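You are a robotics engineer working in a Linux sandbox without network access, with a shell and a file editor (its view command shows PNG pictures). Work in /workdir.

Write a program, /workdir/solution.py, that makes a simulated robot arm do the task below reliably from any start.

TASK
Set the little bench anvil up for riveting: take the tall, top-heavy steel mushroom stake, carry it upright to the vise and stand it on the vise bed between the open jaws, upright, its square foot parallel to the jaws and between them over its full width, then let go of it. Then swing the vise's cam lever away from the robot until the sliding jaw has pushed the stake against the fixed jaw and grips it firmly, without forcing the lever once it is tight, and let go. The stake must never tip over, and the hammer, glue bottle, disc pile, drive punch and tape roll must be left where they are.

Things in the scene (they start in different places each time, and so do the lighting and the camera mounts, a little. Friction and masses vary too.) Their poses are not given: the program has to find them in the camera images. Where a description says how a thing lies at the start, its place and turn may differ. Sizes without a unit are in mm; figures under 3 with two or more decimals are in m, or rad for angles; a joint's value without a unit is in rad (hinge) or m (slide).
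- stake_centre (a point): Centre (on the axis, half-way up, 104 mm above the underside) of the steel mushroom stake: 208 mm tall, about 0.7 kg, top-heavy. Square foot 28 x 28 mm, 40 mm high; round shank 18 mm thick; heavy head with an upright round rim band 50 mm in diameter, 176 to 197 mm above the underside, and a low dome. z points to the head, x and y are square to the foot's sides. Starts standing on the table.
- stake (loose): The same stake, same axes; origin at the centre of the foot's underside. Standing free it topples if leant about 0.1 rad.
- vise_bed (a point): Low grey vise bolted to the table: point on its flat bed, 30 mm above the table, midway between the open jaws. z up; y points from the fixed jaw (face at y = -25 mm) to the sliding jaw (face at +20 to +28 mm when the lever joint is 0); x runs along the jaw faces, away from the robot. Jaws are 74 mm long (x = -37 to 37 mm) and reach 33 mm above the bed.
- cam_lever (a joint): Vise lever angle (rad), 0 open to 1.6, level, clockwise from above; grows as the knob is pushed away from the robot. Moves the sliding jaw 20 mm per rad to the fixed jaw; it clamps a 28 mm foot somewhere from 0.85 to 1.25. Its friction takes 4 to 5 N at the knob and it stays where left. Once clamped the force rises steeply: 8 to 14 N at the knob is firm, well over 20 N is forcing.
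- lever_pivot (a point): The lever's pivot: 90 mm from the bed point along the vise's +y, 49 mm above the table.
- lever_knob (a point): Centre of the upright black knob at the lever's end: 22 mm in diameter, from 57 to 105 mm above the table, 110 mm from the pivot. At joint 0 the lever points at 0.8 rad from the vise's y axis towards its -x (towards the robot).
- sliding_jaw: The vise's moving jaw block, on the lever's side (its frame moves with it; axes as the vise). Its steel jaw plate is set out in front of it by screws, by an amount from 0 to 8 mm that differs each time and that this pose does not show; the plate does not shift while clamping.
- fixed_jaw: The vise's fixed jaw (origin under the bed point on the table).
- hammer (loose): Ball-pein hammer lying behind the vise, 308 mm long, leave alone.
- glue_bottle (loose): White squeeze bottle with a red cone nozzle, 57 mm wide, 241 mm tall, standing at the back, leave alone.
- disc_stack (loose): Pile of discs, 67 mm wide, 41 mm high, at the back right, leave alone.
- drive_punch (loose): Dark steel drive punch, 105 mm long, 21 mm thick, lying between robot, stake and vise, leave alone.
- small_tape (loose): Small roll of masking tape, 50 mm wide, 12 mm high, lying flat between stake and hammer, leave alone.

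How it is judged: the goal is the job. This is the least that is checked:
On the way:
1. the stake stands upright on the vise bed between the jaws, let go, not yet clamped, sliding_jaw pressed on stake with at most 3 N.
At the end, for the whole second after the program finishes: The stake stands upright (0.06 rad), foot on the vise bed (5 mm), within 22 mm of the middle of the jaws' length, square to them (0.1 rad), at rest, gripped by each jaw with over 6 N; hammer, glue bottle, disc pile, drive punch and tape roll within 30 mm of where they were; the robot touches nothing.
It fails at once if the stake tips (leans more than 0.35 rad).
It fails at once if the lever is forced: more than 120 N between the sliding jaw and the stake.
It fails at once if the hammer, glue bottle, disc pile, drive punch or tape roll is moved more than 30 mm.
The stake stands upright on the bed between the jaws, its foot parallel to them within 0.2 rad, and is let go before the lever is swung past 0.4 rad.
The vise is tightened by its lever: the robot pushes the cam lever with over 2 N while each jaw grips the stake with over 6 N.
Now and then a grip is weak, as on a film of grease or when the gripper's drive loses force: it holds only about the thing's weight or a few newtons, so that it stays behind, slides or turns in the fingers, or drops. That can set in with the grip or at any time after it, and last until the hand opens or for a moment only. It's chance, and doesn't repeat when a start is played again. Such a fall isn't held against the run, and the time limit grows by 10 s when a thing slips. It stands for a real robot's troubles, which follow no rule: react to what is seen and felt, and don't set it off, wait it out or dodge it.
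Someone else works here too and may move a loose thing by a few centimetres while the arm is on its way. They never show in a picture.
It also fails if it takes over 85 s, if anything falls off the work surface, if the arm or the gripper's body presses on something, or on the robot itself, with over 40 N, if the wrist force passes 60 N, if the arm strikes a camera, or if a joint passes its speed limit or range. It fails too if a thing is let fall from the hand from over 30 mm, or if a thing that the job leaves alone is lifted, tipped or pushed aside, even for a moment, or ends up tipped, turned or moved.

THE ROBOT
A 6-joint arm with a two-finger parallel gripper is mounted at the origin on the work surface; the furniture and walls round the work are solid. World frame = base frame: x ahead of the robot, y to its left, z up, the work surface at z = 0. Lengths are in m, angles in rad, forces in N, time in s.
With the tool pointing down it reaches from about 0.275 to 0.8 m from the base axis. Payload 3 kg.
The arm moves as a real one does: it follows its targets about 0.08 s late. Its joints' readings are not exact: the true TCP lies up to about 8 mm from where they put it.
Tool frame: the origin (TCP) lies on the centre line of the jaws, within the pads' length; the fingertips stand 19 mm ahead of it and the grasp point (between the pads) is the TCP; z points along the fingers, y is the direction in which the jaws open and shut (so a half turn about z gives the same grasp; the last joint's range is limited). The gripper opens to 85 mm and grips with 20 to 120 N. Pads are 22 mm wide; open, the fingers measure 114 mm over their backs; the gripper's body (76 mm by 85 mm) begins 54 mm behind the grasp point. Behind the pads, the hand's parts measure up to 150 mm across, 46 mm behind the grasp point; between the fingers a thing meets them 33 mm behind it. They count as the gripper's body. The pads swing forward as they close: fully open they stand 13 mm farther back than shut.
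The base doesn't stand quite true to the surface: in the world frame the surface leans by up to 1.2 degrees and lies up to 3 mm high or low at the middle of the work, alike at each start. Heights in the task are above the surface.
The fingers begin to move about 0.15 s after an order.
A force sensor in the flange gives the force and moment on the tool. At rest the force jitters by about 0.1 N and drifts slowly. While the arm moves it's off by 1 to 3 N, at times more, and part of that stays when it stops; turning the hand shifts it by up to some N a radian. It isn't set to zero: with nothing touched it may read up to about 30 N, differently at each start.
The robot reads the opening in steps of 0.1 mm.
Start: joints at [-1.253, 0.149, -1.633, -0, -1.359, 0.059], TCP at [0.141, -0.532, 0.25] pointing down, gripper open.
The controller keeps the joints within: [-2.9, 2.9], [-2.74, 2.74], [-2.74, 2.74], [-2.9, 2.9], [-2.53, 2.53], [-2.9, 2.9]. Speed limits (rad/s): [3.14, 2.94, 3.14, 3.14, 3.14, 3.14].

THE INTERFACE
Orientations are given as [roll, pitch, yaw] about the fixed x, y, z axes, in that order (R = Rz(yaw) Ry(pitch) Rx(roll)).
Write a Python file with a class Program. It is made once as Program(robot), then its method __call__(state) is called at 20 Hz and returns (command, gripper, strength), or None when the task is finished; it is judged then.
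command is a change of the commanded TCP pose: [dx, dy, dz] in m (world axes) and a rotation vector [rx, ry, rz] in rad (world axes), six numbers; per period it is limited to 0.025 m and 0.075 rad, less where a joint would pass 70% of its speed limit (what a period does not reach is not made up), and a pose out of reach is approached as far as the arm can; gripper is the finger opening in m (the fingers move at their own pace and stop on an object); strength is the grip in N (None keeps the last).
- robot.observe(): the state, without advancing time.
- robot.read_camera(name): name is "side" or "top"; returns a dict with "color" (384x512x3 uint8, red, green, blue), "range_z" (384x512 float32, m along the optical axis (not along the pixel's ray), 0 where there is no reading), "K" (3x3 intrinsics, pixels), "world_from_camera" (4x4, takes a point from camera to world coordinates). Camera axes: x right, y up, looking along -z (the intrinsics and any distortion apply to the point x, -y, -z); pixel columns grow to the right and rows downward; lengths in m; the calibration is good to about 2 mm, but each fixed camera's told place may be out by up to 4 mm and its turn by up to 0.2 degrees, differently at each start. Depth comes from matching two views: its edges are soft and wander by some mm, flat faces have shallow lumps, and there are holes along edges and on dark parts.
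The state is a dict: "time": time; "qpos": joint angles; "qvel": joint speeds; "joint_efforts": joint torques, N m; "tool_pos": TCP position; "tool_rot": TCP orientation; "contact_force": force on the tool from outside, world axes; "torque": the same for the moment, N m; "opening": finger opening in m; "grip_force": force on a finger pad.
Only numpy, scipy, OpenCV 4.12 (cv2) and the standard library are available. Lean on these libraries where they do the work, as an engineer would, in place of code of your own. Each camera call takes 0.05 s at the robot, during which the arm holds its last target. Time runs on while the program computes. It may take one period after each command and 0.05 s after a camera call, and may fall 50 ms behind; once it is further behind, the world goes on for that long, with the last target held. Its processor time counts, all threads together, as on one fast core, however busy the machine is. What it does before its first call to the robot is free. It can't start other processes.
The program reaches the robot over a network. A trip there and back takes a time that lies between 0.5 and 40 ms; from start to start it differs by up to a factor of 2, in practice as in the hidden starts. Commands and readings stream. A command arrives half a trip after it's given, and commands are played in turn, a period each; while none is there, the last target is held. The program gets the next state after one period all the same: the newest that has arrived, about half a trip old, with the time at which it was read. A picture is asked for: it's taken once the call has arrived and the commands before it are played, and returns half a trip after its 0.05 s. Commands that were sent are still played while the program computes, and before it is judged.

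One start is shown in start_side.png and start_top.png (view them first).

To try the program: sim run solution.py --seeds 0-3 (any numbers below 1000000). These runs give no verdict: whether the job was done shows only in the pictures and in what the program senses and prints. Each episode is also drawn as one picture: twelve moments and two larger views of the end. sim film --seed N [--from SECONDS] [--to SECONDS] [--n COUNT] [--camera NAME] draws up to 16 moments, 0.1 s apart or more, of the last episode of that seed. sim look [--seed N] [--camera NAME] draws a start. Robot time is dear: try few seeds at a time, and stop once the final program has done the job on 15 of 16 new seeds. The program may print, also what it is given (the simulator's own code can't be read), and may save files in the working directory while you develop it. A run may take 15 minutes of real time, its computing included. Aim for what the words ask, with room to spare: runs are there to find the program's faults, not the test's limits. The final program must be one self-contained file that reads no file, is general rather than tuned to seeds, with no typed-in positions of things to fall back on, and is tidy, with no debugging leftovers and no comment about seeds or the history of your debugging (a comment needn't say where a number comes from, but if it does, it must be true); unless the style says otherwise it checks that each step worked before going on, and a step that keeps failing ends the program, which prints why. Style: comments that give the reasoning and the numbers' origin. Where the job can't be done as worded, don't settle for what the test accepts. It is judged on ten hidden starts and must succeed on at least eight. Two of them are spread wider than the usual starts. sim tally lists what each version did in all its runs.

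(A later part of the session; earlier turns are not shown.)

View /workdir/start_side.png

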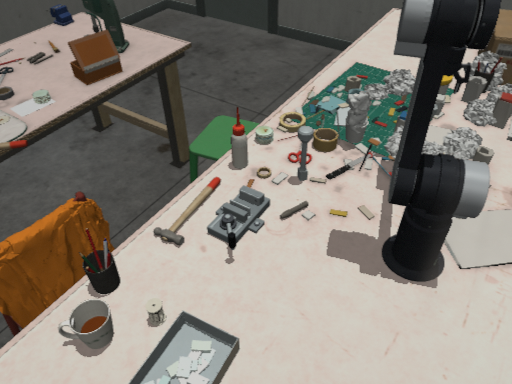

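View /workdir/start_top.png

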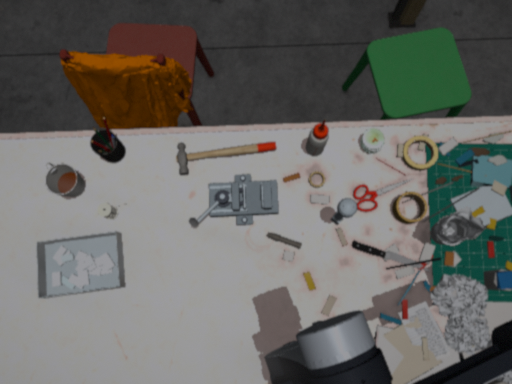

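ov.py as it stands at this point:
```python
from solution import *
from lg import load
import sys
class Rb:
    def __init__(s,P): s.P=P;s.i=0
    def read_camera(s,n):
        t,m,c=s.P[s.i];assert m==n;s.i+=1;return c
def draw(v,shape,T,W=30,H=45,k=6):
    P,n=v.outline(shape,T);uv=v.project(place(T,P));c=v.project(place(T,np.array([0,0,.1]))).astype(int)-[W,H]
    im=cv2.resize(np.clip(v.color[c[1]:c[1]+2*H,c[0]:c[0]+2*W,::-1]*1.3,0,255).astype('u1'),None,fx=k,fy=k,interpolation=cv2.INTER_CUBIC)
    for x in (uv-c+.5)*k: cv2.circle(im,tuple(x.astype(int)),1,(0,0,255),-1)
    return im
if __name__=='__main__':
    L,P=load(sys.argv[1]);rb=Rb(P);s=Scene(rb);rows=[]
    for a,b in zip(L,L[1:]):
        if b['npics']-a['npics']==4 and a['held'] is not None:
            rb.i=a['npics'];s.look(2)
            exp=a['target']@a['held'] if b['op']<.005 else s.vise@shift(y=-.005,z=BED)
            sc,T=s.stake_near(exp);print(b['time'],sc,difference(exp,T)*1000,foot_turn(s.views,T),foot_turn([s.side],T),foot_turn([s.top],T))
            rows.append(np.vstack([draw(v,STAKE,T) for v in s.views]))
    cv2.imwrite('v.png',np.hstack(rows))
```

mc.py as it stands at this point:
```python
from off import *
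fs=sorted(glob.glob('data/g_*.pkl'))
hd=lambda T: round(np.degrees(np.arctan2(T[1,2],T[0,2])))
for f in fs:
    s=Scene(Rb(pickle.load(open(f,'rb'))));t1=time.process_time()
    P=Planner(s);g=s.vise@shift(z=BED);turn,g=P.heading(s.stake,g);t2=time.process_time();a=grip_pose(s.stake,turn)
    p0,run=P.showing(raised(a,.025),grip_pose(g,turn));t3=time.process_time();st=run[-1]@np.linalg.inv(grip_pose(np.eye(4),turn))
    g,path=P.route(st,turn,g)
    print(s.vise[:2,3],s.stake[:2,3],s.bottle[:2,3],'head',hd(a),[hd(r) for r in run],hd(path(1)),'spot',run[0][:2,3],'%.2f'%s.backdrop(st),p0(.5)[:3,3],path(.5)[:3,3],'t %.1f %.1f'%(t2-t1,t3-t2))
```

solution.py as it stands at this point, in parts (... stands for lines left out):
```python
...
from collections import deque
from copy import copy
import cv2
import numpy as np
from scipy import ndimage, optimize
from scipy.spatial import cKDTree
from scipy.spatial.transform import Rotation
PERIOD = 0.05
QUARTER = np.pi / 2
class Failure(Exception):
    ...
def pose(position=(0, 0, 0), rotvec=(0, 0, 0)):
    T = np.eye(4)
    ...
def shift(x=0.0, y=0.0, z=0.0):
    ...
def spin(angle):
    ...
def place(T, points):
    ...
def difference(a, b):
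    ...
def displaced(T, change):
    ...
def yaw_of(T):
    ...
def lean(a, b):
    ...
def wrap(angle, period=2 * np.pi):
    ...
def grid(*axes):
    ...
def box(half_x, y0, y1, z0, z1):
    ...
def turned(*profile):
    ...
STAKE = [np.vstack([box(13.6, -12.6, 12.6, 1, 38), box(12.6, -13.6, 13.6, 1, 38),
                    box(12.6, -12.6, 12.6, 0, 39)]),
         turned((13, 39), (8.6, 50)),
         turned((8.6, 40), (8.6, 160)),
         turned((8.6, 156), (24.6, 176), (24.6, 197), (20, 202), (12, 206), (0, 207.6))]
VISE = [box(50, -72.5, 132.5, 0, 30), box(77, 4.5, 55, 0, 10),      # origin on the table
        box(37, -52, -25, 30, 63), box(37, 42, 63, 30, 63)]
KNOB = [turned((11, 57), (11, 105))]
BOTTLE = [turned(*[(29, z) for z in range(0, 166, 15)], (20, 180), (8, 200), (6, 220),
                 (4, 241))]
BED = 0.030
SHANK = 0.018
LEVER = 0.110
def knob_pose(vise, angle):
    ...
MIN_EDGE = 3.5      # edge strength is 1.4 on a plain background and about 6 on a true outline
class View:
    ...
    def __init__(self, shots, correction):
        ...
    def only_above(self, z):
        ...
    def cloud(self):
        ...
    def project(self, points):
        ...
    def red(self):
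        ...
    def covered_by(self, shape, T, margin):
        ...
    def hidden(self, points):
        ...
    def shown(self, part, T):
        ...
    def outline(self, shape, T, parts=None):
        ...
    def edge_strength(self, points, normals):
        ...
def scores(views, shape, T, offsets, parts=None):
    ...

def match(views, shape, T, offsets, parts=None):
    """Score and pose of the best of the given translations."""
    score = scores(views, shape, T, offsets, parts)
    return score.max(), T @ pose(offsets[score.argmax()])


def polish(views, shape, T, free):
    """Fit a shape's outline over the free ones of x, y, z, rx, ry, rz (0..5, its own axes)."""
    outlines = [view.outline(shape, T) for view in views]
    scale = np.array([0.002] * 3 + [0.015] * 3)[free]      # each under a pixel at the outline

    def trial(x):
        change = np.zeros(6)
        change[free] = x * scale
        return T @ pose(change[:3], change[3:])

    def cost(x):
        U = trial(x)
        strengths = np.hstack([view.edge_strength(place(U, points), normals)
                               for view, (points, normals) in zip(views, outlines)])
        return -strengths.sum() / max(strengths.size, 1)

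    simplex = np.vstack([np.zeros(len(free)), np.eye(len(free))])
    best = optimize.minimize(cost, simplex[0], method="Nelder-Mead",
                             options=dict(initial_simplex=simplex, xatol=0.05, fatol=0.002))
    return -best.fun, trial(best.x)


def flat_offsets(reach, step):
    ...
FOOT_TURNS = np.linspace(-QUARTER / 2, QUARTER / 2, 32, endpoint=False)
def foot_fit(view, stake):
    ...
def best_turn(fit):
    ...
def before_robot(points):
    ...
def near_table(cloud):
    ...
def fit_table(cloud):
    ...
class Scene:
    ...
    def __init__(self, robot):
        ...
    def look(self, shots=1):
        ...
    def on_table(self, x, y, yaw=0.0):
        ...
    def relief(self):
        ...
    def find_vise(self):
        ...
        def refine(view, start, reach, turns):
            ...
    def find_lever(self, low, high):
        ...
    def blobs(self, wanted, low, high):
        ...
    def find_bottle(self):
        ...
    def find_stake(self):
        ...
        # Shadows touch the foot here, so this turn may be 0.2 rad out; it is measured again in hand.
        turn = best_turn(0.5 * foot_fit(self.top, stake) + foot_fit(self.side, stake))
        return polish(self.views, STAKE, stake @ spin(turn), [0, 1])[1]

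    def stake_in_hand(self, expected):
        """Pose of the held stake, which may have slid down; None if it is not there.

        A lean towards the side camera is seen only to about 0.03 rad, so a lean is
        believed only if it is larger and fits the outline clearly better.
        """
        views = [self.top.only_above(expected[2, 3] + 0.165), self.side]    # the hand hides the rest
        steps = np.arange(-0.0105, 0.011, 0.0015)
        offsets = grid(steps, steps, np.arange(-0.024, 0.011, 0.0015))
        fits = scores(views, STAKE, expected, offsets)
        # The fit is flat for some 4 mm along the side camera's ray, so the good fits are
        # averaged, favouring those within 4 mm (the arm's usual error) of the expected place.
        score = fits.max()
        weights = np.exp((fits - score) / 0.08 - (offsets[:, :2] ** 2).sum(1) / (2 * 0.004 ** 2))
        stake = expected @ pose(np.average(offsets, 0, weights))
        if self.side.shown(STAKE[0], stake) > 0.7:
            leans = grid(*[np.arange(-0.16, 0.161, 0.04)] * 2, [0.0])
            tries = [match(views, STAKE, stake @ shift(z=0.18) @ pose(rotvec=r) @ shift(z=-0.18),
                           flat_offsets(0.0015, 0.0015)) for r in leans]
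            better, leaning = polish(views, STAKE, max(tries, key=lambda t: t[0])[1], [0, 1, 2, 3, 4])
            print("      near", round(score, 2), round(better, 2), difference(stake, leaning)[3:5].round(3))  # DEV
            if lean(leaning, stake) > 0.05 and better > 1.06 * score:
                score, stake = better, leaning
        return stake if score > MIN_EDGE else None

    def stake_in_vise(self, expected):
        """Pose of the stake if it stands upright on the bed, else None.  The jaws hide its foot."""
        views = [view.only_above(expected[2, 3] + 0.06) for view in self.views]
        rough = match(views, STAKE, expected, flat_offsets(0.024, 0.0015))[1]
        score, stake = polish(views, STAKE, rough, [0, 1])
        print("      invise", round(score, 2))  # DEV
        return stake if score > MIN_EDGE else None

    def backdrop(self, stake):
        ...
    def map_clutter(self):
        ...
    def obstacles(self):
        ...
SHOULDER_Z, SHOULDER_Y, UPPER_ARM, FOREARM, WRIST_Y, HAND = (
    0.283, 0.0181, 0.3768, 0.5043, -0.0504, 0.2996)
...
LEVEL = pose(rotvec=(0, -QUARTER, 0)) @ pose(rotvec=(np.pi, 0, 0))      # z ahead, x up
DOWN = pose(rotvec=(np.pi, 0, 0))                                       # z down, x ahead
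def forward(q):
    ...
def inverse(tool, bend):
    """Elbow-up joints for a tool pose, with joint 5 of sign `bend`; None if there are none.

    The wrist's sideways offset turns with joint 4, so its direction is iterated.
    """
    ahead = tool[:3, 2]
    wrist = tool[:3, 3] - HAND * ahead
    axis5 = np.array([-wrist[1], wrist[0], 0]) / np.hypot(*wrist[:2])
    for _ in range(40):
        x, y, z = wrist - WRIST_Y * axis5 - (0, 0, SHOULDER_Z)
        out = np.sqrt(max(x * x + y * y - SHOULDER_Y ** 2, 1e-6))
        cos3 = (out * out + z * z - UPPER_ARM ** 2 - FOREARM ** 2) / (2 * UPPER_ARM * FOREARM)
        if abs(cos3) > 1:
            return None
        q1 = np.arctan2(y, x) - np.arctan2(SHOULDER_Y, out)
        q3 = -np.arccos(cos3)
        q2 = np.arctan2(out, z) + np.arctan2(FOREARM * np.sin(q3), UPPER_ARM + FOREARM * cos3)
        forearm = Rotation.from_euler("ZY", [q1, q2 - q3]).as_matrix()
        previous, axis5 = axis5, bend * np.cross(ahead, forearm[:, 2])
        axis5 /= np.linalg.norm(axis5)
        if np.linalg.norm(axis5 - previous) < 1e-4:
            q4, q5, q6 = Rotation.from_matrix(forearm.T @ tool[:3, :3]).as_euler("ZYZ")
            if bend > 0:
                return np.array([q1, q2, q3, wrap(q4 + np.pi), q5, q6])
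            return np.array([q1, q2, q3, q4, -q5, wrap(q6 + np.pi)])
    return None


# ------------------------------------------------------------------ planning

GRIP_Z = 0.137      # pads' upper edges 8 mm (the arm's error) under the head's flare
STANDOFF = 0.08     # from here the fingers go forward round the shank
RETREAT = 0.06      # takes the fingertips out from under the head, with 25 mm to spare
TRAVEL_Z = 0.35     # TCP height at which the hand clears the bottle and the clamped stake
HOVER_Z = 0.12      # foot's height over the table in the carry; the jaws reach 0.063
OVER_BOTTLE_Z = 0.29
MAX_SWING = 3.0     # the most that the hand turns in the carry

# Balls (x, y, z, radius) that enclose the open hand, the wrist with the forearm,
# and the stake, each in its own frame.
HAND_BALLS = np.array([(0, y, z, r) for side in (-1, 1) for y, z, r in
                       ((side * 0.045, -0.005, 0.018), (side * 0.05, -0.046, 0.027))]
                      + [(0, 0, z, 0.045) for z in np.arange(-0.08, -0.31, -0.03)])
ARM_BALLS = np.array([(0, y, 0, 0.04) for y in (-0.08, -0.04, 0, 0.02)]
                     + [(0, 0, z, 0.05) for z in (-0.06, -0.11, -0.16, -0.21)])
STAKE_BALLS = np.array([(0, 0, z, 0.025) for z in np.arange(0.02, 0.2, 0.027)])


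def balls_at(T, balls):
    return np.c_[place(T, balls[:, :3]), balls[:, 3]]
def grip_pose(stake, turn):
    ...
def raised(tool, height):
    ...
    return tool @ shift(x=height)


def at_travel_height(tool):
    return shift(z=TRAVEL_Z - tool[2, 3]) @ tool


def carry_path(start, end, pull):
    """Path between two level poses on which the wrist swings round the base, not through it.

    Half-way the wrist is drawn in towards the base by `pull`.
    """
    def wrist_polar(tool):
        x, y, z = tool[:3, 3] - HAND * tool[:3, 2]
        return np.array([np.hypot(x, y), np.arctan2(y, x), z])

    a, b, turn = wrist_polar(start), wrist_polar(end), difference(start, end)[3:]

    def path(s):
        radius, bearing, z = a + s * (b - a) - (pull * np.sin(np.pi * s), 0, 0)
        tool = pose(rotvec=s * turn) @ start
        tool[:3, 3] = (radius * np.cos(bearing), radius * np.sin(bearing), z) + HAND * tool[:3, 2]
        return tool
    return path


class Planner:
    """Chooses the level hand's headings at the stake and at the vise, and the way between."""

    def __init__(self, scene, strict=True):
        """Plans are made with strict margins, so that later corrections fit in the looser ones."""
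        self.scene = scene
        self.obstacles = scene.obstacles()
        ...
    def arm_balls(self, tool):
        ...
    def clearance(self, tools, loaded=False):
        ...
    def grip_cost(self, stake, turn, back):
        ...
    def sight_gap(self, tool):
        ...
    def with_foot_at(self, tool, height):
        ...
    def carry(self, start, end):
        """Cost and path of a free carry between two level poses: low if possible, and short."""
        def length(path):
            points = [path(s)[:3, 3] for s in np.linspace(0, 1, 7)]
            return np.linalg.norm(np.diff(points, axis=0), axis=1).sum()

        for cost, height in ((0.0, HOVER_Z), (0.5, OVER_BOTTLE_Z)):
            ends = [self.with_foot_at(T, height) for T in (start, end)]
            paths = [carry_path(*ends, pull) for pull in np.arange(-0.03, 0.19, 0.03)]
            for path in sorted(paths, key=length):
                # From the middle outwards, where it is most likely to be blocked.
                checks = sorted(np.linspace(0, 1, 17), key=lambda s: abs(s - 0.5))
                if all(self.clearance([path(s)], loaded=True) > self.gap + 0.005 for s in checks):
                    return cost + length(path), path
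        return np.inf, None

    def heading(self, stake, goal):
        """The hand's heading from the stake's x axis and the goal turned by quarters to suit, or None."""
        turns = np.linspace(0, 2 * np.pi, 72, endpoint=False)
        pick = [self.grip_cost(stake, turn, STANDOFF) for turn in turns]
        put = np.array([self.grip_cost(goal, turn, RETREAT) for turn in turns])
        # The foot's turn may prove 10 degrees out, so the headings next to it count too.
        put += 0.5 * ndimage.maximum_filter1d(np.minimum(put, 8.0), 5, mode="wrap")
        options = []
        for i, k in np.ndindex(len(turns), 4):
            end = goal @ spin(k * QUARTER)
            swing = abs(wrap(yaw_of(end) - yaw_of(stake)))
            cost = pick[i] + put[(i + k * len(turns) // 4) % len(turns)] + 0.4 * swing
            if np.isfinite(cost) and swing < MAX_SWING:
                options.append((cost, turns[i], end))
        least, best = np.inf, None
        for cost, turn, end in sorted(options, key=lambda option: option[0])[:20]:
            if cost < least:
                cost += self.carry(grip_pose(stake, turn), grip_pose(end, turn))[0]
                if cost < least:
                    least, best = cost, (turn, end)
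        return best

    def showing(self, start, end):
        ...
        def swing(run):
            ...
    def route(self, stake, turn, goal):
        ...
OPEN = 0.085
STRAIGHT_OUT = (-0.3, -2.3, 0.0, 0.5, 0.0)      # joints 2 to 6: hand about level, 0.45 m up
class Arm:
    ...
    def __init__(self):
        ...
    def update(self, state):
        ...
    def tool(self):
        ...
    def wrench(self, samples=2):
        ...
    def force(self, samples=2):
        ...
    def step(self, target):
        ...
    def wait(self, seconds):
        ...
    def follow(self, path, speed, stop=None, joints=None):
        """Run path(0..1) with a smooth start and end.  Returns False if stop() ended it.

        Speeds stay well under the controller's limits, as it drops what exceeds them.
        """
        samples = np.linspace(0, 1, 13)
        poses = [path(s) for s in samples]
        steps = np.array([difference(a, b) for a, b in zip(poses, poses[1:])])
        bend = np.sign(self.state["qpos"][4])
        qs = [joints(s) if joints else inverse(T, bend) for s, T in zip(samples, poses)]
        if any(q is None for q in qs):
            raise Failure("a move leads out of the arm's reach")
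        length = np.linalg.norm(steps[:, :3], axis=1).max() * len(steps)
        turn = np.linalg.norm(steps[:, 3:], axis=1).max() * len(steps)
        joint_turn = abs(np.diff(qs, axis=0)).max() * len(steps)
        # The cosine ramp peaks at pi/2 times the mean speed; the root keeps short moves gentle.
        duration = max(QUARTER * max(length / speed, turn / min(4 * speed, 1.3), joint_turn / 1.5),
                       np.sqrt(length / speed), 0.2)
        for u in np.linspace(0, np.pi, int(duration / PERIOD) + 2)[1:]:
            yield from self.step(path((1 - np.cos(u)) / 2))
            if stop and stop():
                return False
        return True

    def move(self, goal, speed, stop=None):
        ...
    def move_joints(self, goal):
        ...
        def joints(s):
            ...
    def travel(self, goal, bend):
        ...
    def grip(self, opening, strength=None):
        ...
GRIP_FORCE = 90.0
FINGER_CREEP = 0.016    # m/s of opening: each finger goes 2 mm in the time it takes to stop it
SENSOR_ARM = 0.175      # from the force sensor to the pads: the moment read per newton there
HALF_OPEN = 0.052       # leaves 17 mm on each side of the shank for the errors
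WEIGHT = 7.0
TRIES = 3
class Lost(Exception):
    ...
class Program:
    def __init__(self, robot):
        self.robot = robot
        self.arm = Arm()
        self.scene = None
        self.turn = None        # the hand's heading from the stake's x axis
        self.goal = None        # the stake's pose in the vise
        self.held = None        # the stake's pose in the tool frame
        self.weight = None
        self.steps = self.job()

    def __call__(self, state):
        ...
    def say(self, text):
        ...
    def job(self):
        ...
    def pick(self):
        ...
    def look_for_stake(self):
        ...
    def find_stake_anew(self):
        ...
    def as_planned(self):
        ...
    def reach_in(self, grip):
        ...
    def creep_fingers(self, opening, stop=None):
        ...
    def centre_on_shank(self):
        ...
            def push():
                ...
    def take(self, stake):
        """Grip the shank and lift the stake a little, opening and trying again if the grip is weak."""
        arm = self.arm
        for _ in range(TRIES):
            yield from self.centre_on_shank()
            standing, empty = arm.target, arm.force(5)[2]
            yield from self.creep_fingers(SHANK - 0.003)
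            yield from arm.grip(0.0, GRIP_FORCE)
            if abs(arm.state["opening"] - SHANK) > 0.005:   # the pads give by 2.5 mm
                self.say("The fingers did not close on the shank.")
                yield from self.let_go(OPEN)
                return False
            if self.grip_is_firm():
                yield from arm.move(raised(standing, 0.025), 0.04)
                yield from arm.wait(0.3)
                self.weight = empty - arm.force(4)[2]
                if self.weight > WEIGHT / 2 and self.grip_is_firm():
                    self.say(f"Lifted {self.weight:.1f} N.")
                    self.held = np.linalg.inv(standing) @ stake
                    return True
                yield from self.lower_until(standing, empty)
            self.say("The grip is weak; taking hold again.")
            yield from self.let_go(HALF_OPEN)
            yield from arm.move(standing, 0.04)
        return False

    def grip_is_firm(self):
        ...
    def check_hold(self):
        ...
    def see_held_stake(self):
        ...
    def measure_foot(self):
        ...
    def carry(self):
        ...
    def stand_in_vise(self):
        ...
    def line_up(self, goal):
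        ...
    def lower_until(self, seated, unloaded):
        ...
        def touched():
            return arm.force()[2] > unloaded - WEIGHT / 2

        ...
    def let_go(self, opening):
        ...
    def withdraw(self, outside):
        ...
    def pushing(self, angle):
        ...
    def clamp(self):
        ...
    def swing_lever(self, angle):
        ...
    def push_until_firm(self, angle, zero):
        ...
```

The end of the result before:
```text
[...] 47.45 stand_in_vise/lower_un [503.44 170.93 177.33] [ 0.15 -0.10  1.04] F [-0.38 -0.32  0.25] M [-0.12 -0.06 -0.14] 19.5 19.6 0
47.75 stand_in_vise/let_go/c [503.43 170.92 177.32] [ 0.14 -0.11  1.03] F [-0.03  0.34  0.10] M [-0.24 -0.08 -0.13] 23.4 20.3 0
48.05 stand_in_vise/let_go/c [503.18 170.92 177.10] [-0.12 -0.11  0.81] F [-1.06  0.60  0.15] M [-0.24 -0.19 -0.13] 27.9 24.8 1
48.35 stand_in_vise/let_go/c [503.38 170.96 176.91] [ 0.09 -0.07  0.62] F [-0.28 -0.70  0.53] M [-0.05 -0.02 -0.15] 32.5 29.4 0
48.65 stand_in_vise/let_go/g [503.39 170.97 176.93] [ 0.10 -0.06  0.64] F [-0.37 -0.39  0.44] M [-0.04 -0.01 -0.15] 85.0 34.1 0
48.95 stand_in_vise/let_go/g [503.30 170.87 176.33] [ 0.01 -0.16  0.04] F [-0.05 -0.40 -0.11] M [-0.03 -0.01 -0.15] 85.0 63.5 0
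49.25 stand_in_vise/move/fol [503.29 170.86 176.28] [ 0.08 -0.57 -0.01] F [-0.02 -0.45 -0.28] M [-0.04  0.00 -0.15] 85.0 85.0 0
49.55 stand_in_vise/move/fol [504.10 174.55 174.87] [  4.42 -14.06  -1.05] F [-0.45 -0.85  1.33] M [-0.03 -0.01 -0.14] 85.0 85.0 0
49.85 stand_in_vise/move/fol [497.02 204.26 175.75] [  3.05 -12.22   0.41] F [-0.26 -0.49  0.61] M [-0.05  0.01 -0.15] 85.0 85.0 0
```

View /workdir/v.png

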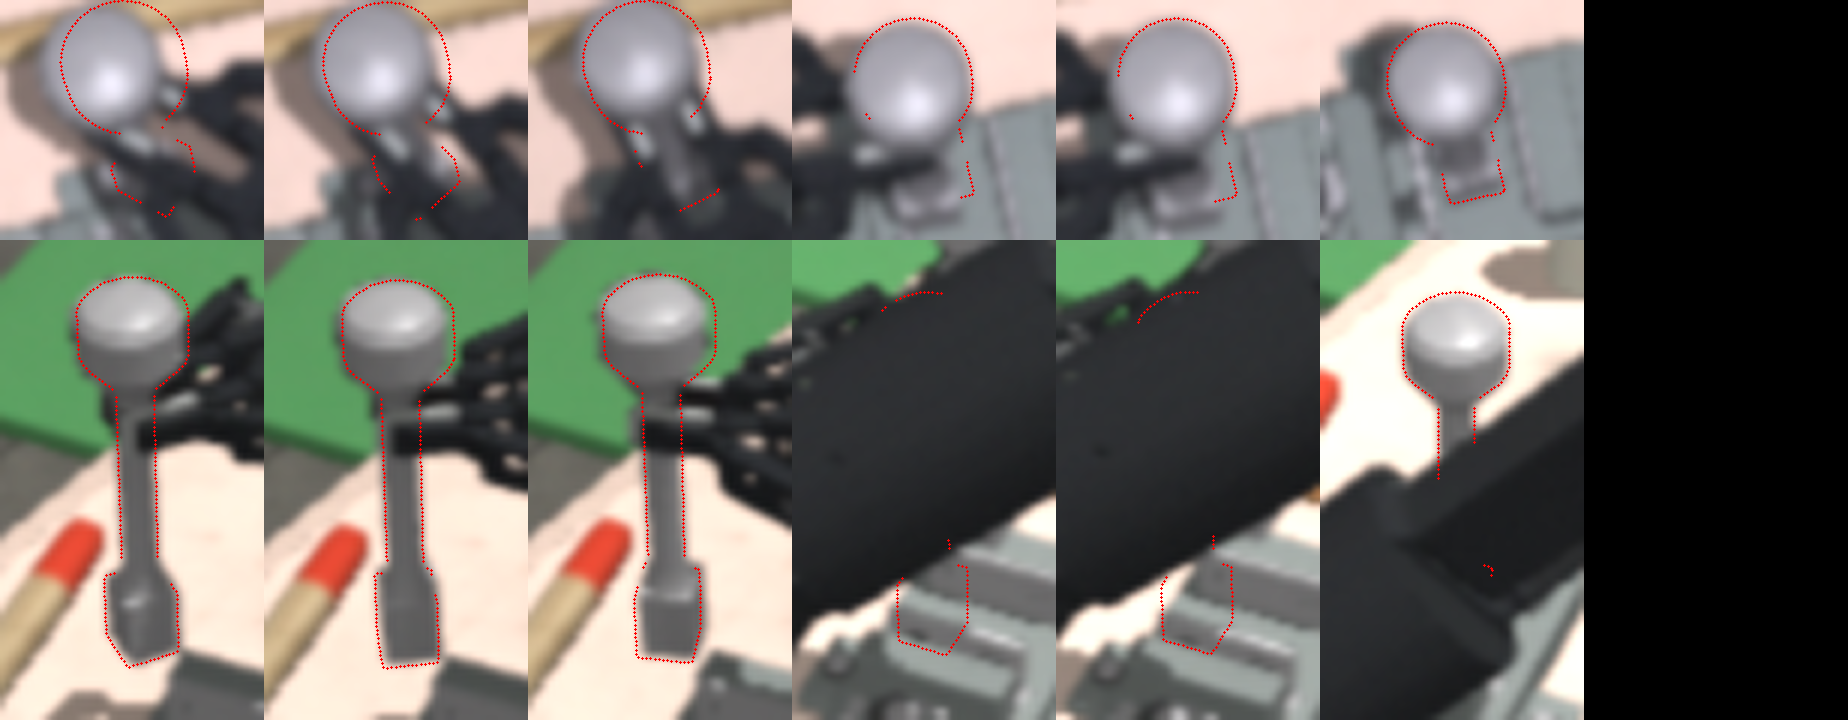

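```bash
cd /workdir; cat > t5.py <<'E'
from ov import *
np.set_printoptions(precision=3,suppress=True,linewidth=200)
L,P=load(26130898);rb=Rb(P);s=Scene(rb);print(s.vise[:3,3],yaw_of(s.vise),s.stake[:2,3],yaw_of(s.stake),s.bottle[:2,3])
ims=[s.top.color[90:290,130:400],s.side.color[70:270,130:400]]
for a,b in zip(L,L[1:]):
    if b['npics']-a['npics']==4 and 40<a['time']<41:
        rb.i=a['npics'];s.look(2);ims+=[s.top.color[90:290,130:400],s.side.color[70:270,130:400]]
cv2.imwrite('v.png',cv2.resize(np.vstack([np.hstack(ims[:2]),np.hstack(ims[2:4])])[...,::-1].astype('u1'),None,fx=3,fy=3,interpolation=cv2.INTER_CUBIC))
import mc3_ if False else None
E
sed -i '$d' t5.py; cat >> t5.py <<'E'
self=Planner(s)
for nm,T,back in(('pick',s.stake,STANDOFF),('put ',s.vise@shift(z=BED),RETREAT)):
    print(nm,' '.join('%d:%.1f'%(a,c) for a in range(-120,141,5) for c in [self.grip_cost(T,np.radians(a)-yaw_of(T),back)] if c<99))
E
python3 t5.py
```

View /workdir/v.png

```text
[0.503 0.165 0.004] 0.21876873273691222 [ 0.626 -0.070] -0.042127539767640027 [ 0.621 -0.152]
pick -110:0.9 -105:0.7 -100:0.6 -95:0.5 -90:0.7 -85:1.5 -60:3.0 -55:3.0
put  -90:1.0 -85:1.4 -80:1.6 -75:2.0 -70:2.5 -65:2.9 -40:2.7 -35:2.2 -30:1.4 -25:1.1 -20:0.9 -15:1.0 -10:1.1 -5:1.1 55:0.0 60:0.0 65:0.0 70:0.0 75:0.0 80:0.0 85:0.0 90:1.1
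```

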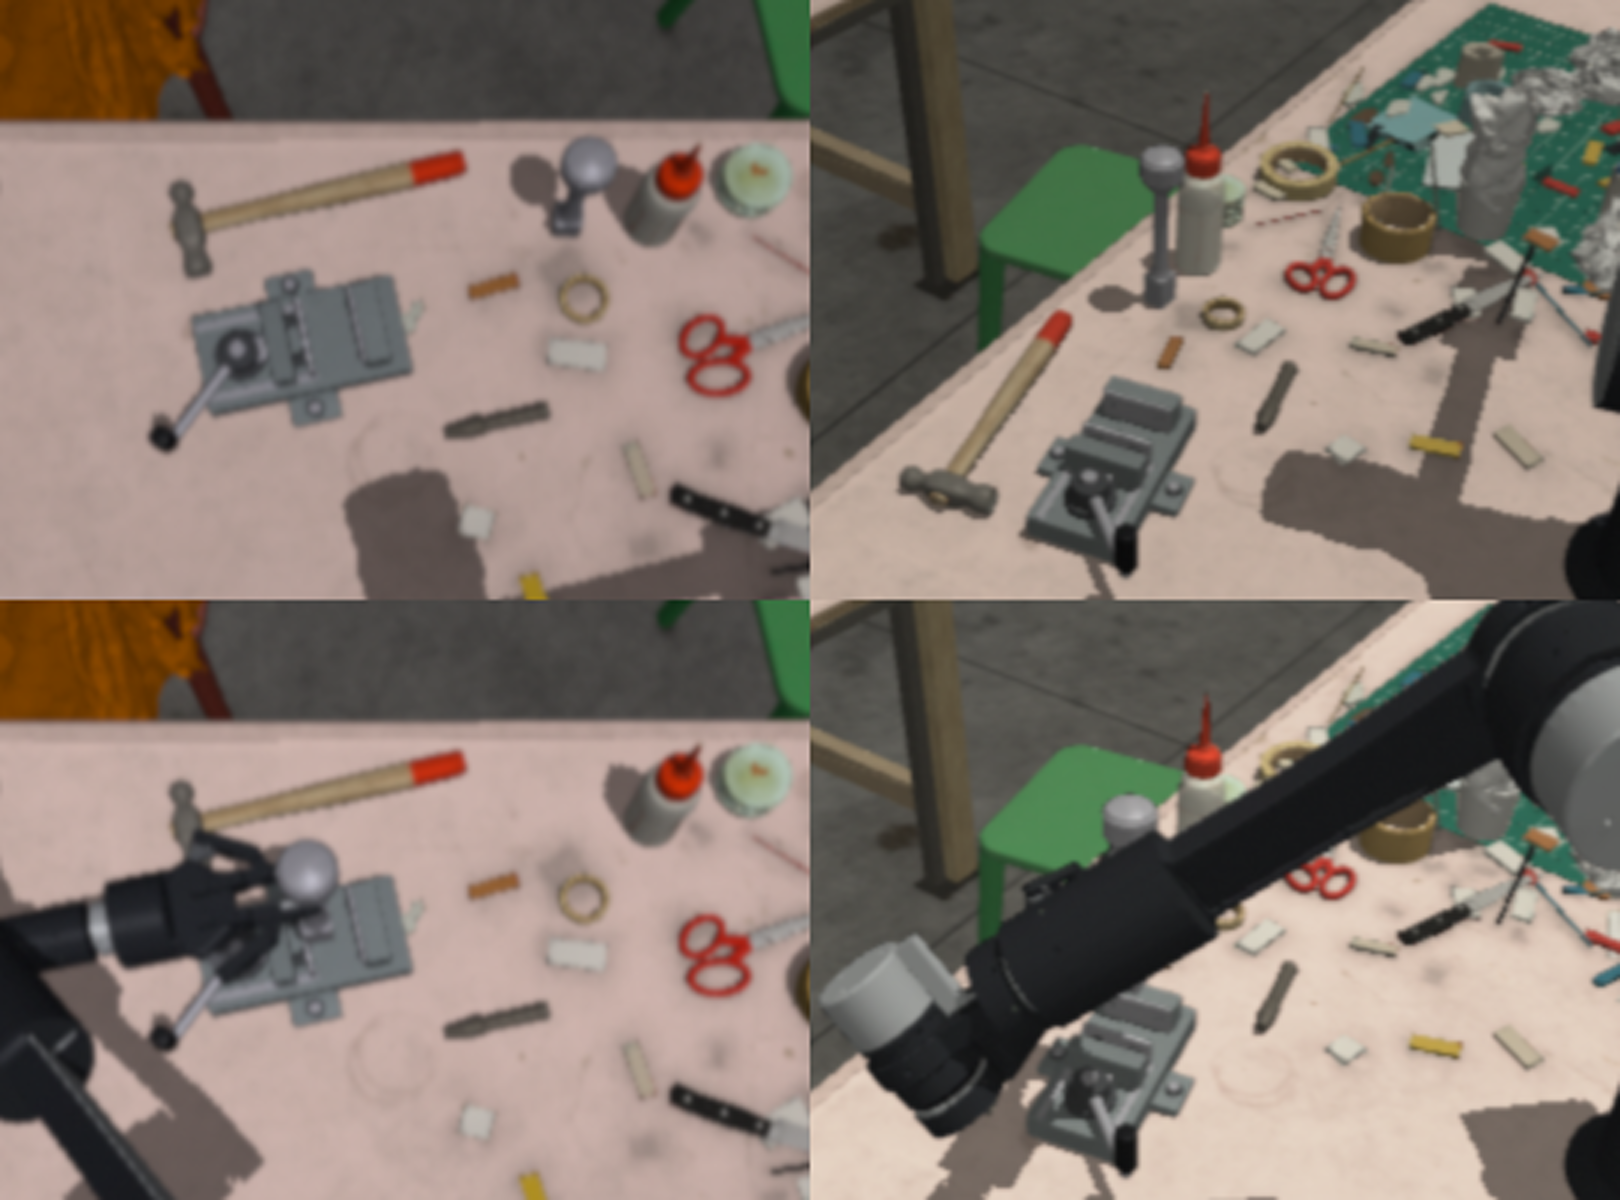

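```bash
cd /workdir; python3 - <<'E'
s=open('solution.py').read()
def rep(a,b,new):
    global s
    i=s.index(a);j=s.index(b,i);s=s[:i]+new+s[j:]
def sub(a,b):
    global s
    assert a in s,a
    s=s.replace(a,b)
rep("def carry_path(","class Planner",'''def carry_path(start, end, bow, lead):
    """Path between two level poses, bowed away from the base by `bow` half-way.

    The hand does its turning early for a `lead` of 1 and late for -1.
    """
    change = difference(start, end)
    middle = np.r_[start[:2, 3] + end[:2, 3], 0]
    outward = middle / np.linalg.norm(middle)

    def path(s):
        return displaced(start, np.r_[s * change[:3] + bow * np.sin(np.pi * s) * outward,
                                      (s + lead * s * (1 - s)) * change[3:]])
    return path


''')
rep('''        def length(path):''',"    def heading",'''        far = max(np.hypot(*T[:2, 3]) for T in (start, end))
        checks = sorted(np.linspace(0, 1, 17), key=lambda s: abs(s - 0.5))  # likeliest blocked first
        shapes = sorted(grid(np.arange(-0.15, 0.16, 0.03), (0, -0.8, 0.8)),
                        key=lambda shape: abs(shape[0]) + 0.05 * abs(shape[1]))
        for cost, height in ((0.0, HOVER_Z), (0.5, OVER_BOTTLE_Z)):
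            ends = [self.with_foot_at(T, height) for T in (start, end)]
            for bow, lead in shapes:
                path = carry_path(*ends, bow, lead)
                # Not so far out that the stake leaves the bench.
                if (np.hypot(*path(0.5)[:2, 3]) < max(far + 0.02, 0.64) and all(
                        self.clearance([path(s)], loaded=True) > self.gap + 0.005 for s in checks)):
                    return cost + abs(bow) + np.linalg.norm(difference(*ends)[:3]), path
        return np.inf, None

''')
sub("+ [(0, 0, z, 0.05) for z in (-0.06, -0.11, -0.16, -0.21)])","+ [(0, 0, z, 0.05) for z in np.arange(-0.06, -0.4, -0.05)])")
sub("min(4 * speed, 1.3)","min(6 * speed, 1.3)")
rep('''        A lean towards the side camera is seen only''','''        views = [self.top.only_above''','''        A lean towards the side camera is seen only to about 0.03 rad, so a lean is
        believed only if it fits the outline clearly better than the expected pose.
        """
''')
rep("        # The fit is flat for some 4 mm","        return stake if score > MIN_EDGE else None\n\n    def stake_in_vise",'''        # The fit is flat for some 4 mm along the side camera's ray, so the good fits are
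        # averaged, favouring those within 4 mm (the arm's usual error) of the expected
        # place but leaving a slide down possible.
        near = np.exp(-0.5 * (offsets / 0.004) ** 2)
        prior = near[:, 0] * near[:, 1] * (near[:, 2] + 0.05 * (offsets[:, 2] < 0))
        score = fits.max()
        stake = expected @ pose(np.average(offsets, 0, prior * np.exp((fits - score) / 0.08)))
        if self.side.shown(STAKE[0], stake) > 0.7:
            tries = []
            for tilt in grid(*[np.arange(-0.12, 0.121, 0.015)] * 2):
                fit, leaning = match(views, STAKE, stake @ shift(z=0.15) @ pose(rotvec=(*tilt, 0))
                                     @ shift(z=-0.15), shifts)
                tries.append((fit - 50 * tilt @ tilt, leaning))
            better, leaning = max(tries, key=lambda t: t[0])
            if better > 1.03 * score:
                score, stake = better, leaning
''')
open('solution.py','w').write(s)
E
python3 - <<'E'
s=open('/workdir/solution.py').read()
i=s.index("            tries = []\n            for tilt");j=s.index("            if better > 1.03")
s=s[:i]+'''            # Leaning it about the pads finds the rough lean; a small one is the likelier.
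            tries = [match(views, STAKE, stake @ shift(z=0.15) @ pose(rotvec=r) @ shift(z=-0.15),
                           flat_offsets(0.003, 0.0015))
                     for r in grid(*[np.arange(-0.12, 0.121, 0.03)] * 2, [0.0])]
            rough = max(tries, key=lambda t: t[0] - 50 * lean(t[1], expected) ** 2)[1]
            better, leaning = polish(views, STAKE, rough, [0, 1, 2, 3, 4],
                                     lambda T: 50 * lean(T, expected) ** 2)
            print("      near", round(score, 2), round(better, 2), difference(stake, leaning)[3:5].round(3))  # DEV
'''+s[j:]
s=s.replace("def polish(views, shape, T, free):","def polish(views, shape, T, free, penalty=lambda T: 0.0):").replace("return -strengths.sum() / max(strengths.size, 1)","return penalty(U) - strengths.sum() / max(strengths.size, 1)")
s=s.replace("self.weight = empty - arm.force(4)[2]\n                if self.weight > WEIGHT / 2 and","weight = empty - arm.force(4)[2]\n                if weight > WEIGHT / 2 and").replace('self.say(f"Lifted {self.weight:.1f} N.")','self.say(f"Lifted {weight:.1f} N.")\n                    self.weight = weight').replace("self.weight = None","self.weight = WEIGHT").replace("unloaded - WEIGHT / 2","unloaded - self.weight / 2")
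open('/workdir/solution.py','w').write(s)
E
cd /workdir; cat > t6.py <<'E'
from ov import *
import glob,time
np.set_printoptions(precision=4,suppress=True,linewidth=200)
for fn in sys.argv[1:]:
    L,P=load(fn);rb=Rb(P);s=Scene(rb);print(fn);held=None
    for a,b in zip(L,L[1:]):
        if b['npics']-a['npics']==4 and a['held'] is not None and 'carry' in a['ph']:
            rb.i=a['npics'];s.look(2);held=a['held'] if held is None else held;e=a['target']@held;t=time.process_time();T=s.stake_in_hand(e);held=np.linalg.inv(a['target'])@T;print('  ',difference(e,T),'%.2f'%(time.process_time()-t))
E
OMP_NUM_THREADS=1 python3 t6.py 26130898 25877201 25450405 25451999 25874890; sed -i 's/range(60)/range(240)/; s/A\[:,0\].min(),.noshow.,A\[:,1\].sum(),.high.,A\[:,2\].sum(),.t.,A\[:,3\].mean(),A\[:,3\].max()/"noshow",A[:,4].sum(),"high",A[:,5].sum(),"t",A[:,6].mean(),A[:,6].max()/' mc2.py; OMP_NUM_THREADS=1 python3 mc2.py;OMP_NUM_THREADS=1 python3 mc.py
```

```text
26130898
      near 7.02 7.4 [-0.0310  0.0040]
   [ 0.0022  0.0053 -0.0056 -0.0312  0.0041 -0.0001] 0.47
      near 7.27 7.29 [-0.0040 -0.0010]
   [-0.0009 -0.0013 -0.0002  0.0000  0.0000  0.0000] 0.40
      near 7.25 7.33 [-0.0110  0.0010]
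   [-0.0008  0.0018 -0.0009  0.0000  0.0000  0.0000] 0.41
   [-0.0064  0.0051 -0.0021  0.0000  0.0000  0.0000] 0.07
   [-0.0008  0.0003  0.0002  0.0000  0.0000  0.0000] 0.07
25877201
      near 7.56 7.9 [-0.0150 -0.0310]
   [-0.0012  0.0051  0.0027 -0.0153 -0.0309  0.0004] 0.39
      near 8.09 8.12 [-0.0000 -0.0030]
   [ 0.0014  0.0012 -0.0001  0.0000  0.0000  0.0000] 0.42
      near 8.14 8.18 [ 0.0050 -0.0010]
   [ 0.0031 -0.0017 -0.0013  0.0000  0.0000  0.0000] 0.38
   [-0.0022  0.0018 -0.0008  0.0000  0.0000  0.0000] 0.08
   [-0.0021  0.0016  0.0005  0.0000  0.0000  0.0000] 0.08
   [ 0.0020 -0.0010 -0.0006  0.0000  0.0000  0.0000] 0.08
25450405
      near 7.43 7.51 [-0.0100 -0.0070]
   [-0.0022  0.0014 -0.0003  0.0000  0.0000  0.0000] 0.39
      near 7.4 7.55 [-0.0060 -0.0190]
   [0.0005 0.0016 0.0013 0.0000 0.0000 0.0000] 0.40
      near 7.44 7.63 [ 0.0030 -0.0150]
   [ 0.0028 -0.0010  0.0004  0.0000  0.0000  0.0000] 0.40
25451999
      near 6.95 7.01 [0.0050 0.0090]
   [ 0.0007 -0.0017 -0.0004  0.0000  0.0000  0.0000] 0.40
      near 6.93 6.98 [0.0090 0.0070]
   [ 0.0015 -0.0011  0.0027  0.0000  0.0000  0.0000] 0.40
      near 6.95 7.05 [0.0040 0.0140]
   [-0.0033 -0.0004 -0.0018  0.0000  0.0000  0.0000] 0.42
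25874890
      near 6.61 6.67 [0.0010 0.0050]
   [-0.0004  0.0007  0.0007  0.0000  0.0000  0.0000] 0.40
      near 6.76 6.79 [0.0010 0.0030]
   [0.0010 0.0012 0.0008 0.0000 0.0000 0.0000] 0.40
      near 6.83 6.87 [0.0030 0.0020]
   [-0.0016 -0.0006 -0.0000  0.0000  0.0000  0.0000] 0.39
      near 6.11 6.24 [ 0.0230 -0.0010]
   [-0.0014 -0.0007  0.0004  0.0000  0.0000  0.0000] 0.40
68 v[0.491 0.134] 0.12 s[ 0.618 -0.228] 0.16 b[ 0.579 -0.136] nopick
78 v[0.491 0.227] 0.01 s[ 0.596 -0.196] 0.89 b[ 0.576 -0.103] nopick
189 v[0.507 0.018] -0.03 s[ 0.593 -0.261] 0.04 b[ 0.538 -0.183] nopick
218 v[0.625 0.141] 0.24 s[ 0.542 -0.255] 0.41 b[ 0.542 -0.164] nopick
[[0.311 0.25  0.253 0.291]
 [0.311 0.261 0.264 0.302]]
236 min z noshow 0.0 high 19.0 t 0.6977595081991526 2.0908530449999994
[0.533 0.185] [ 0.584 -0.092] [ 0.675 -0.078] head 32 [43, 60, 77] 58 spot [0.525 0.144] 0.99 [0.554 0.028 0.255] [0.528 0.167 0.253] t 0.2 0.4
[0.417 0.156] [ 0.545 -0.124] [ 0.659 -0.112] head 27 [34, 52, 69] 75 spot [0.539 0.144] 1.00 [0.542 0.012 0.256] [0.478 0.152 0.253] t 0.2 0.3
[0.552 0.138] [ 0.547 -0.066] [ 0.683 -0.08 ] head 26 [26, 43, 60] 63 spot [0.546 0.015] 0.95 [ 0.546 -0.023  0.26 ] [0.548 0.079 0.258] t 0.2 0.4
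[0.538 0.043] [ 0.61  -0.159] [ 0.645 -0.056] head 14 [26, 43, 60] 50 spot [ 0.482 -0.08 ] 0.93 [ 0.545 -0.117  0.259] [ 0.509 -0.016  0.257] t 0.2 0.4
[0.459 0.181] [ 0.414 -0.087] [ 0.689 -0.085] head 43 [43, 60, 77] -47 spot [0.464 0.025] 1.00 [ 0.438 -0.029  0.252] [0.549 0.125 0.249] t 0.2 0.3
[0.546 0.183] [ 0.549 -0.139] [0.537 0.012] head 30 [69, 86, 103] -49 spot [0.393 0.179] 1.00 [0.439 0.021 0.257] [0.552 0.216 0.255] t 0.2 0.5
[0.477 0.192] [ 0.537 -0.121] [ 0.682 -0.009] head -36 [69, 86, 103] 71 spot [0.413 0.134] 1.00 [0.564 0.01  0.26 ] [0.444 0.165 0.257] t 0.2 0.4
[0.488 0.064] [ 0.565 -0.059] [ 0.681 -0.124] head 27 [34, 52, 69] 81 spot [0.552 0.131] 1.00 [0.557 0.039 0.26 ] [0.519 0.1   0.258] t 0.2 0.4
[0.598 0.009] [ 0.44  -0.115] [ 0.654 -0.122] head 33 [69, 52, 34] -19 spot [ 0.486 -0.046] 0.99 [ 0.462 -0.078  0.257] [ 0.571 -0.017  0.256] t 0.2 0.4
[0.558 0.204] [ 0.589 -0.272] [ 0.638 -0.132] head -30 [60, 43, 26] -5 spot [0.571 0.095] 1.00 [ 0.55  -0.082  0.259] [0.564 0.152 0.254] t 0.3 0.4
[0.458 0.207] [ 0.596 -0.169] [ 0.675 -0.101] head 20 [43, 60, 77] 70 spot [0.525 0.177] 0.99 [0.559 0.007 0.255] [0.491 0.194 0.251] t 0.2 0.4
[0.441 0.072] [ 0.56  -0.167] [ 0.642 -0.107] head 13 [52, 69, 86] 99 spot [0.557 0.08 ] 0.99 [ 0.558 -0.041  0.257] [0.498 0.078 0.255] t 0.2 0.4
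```

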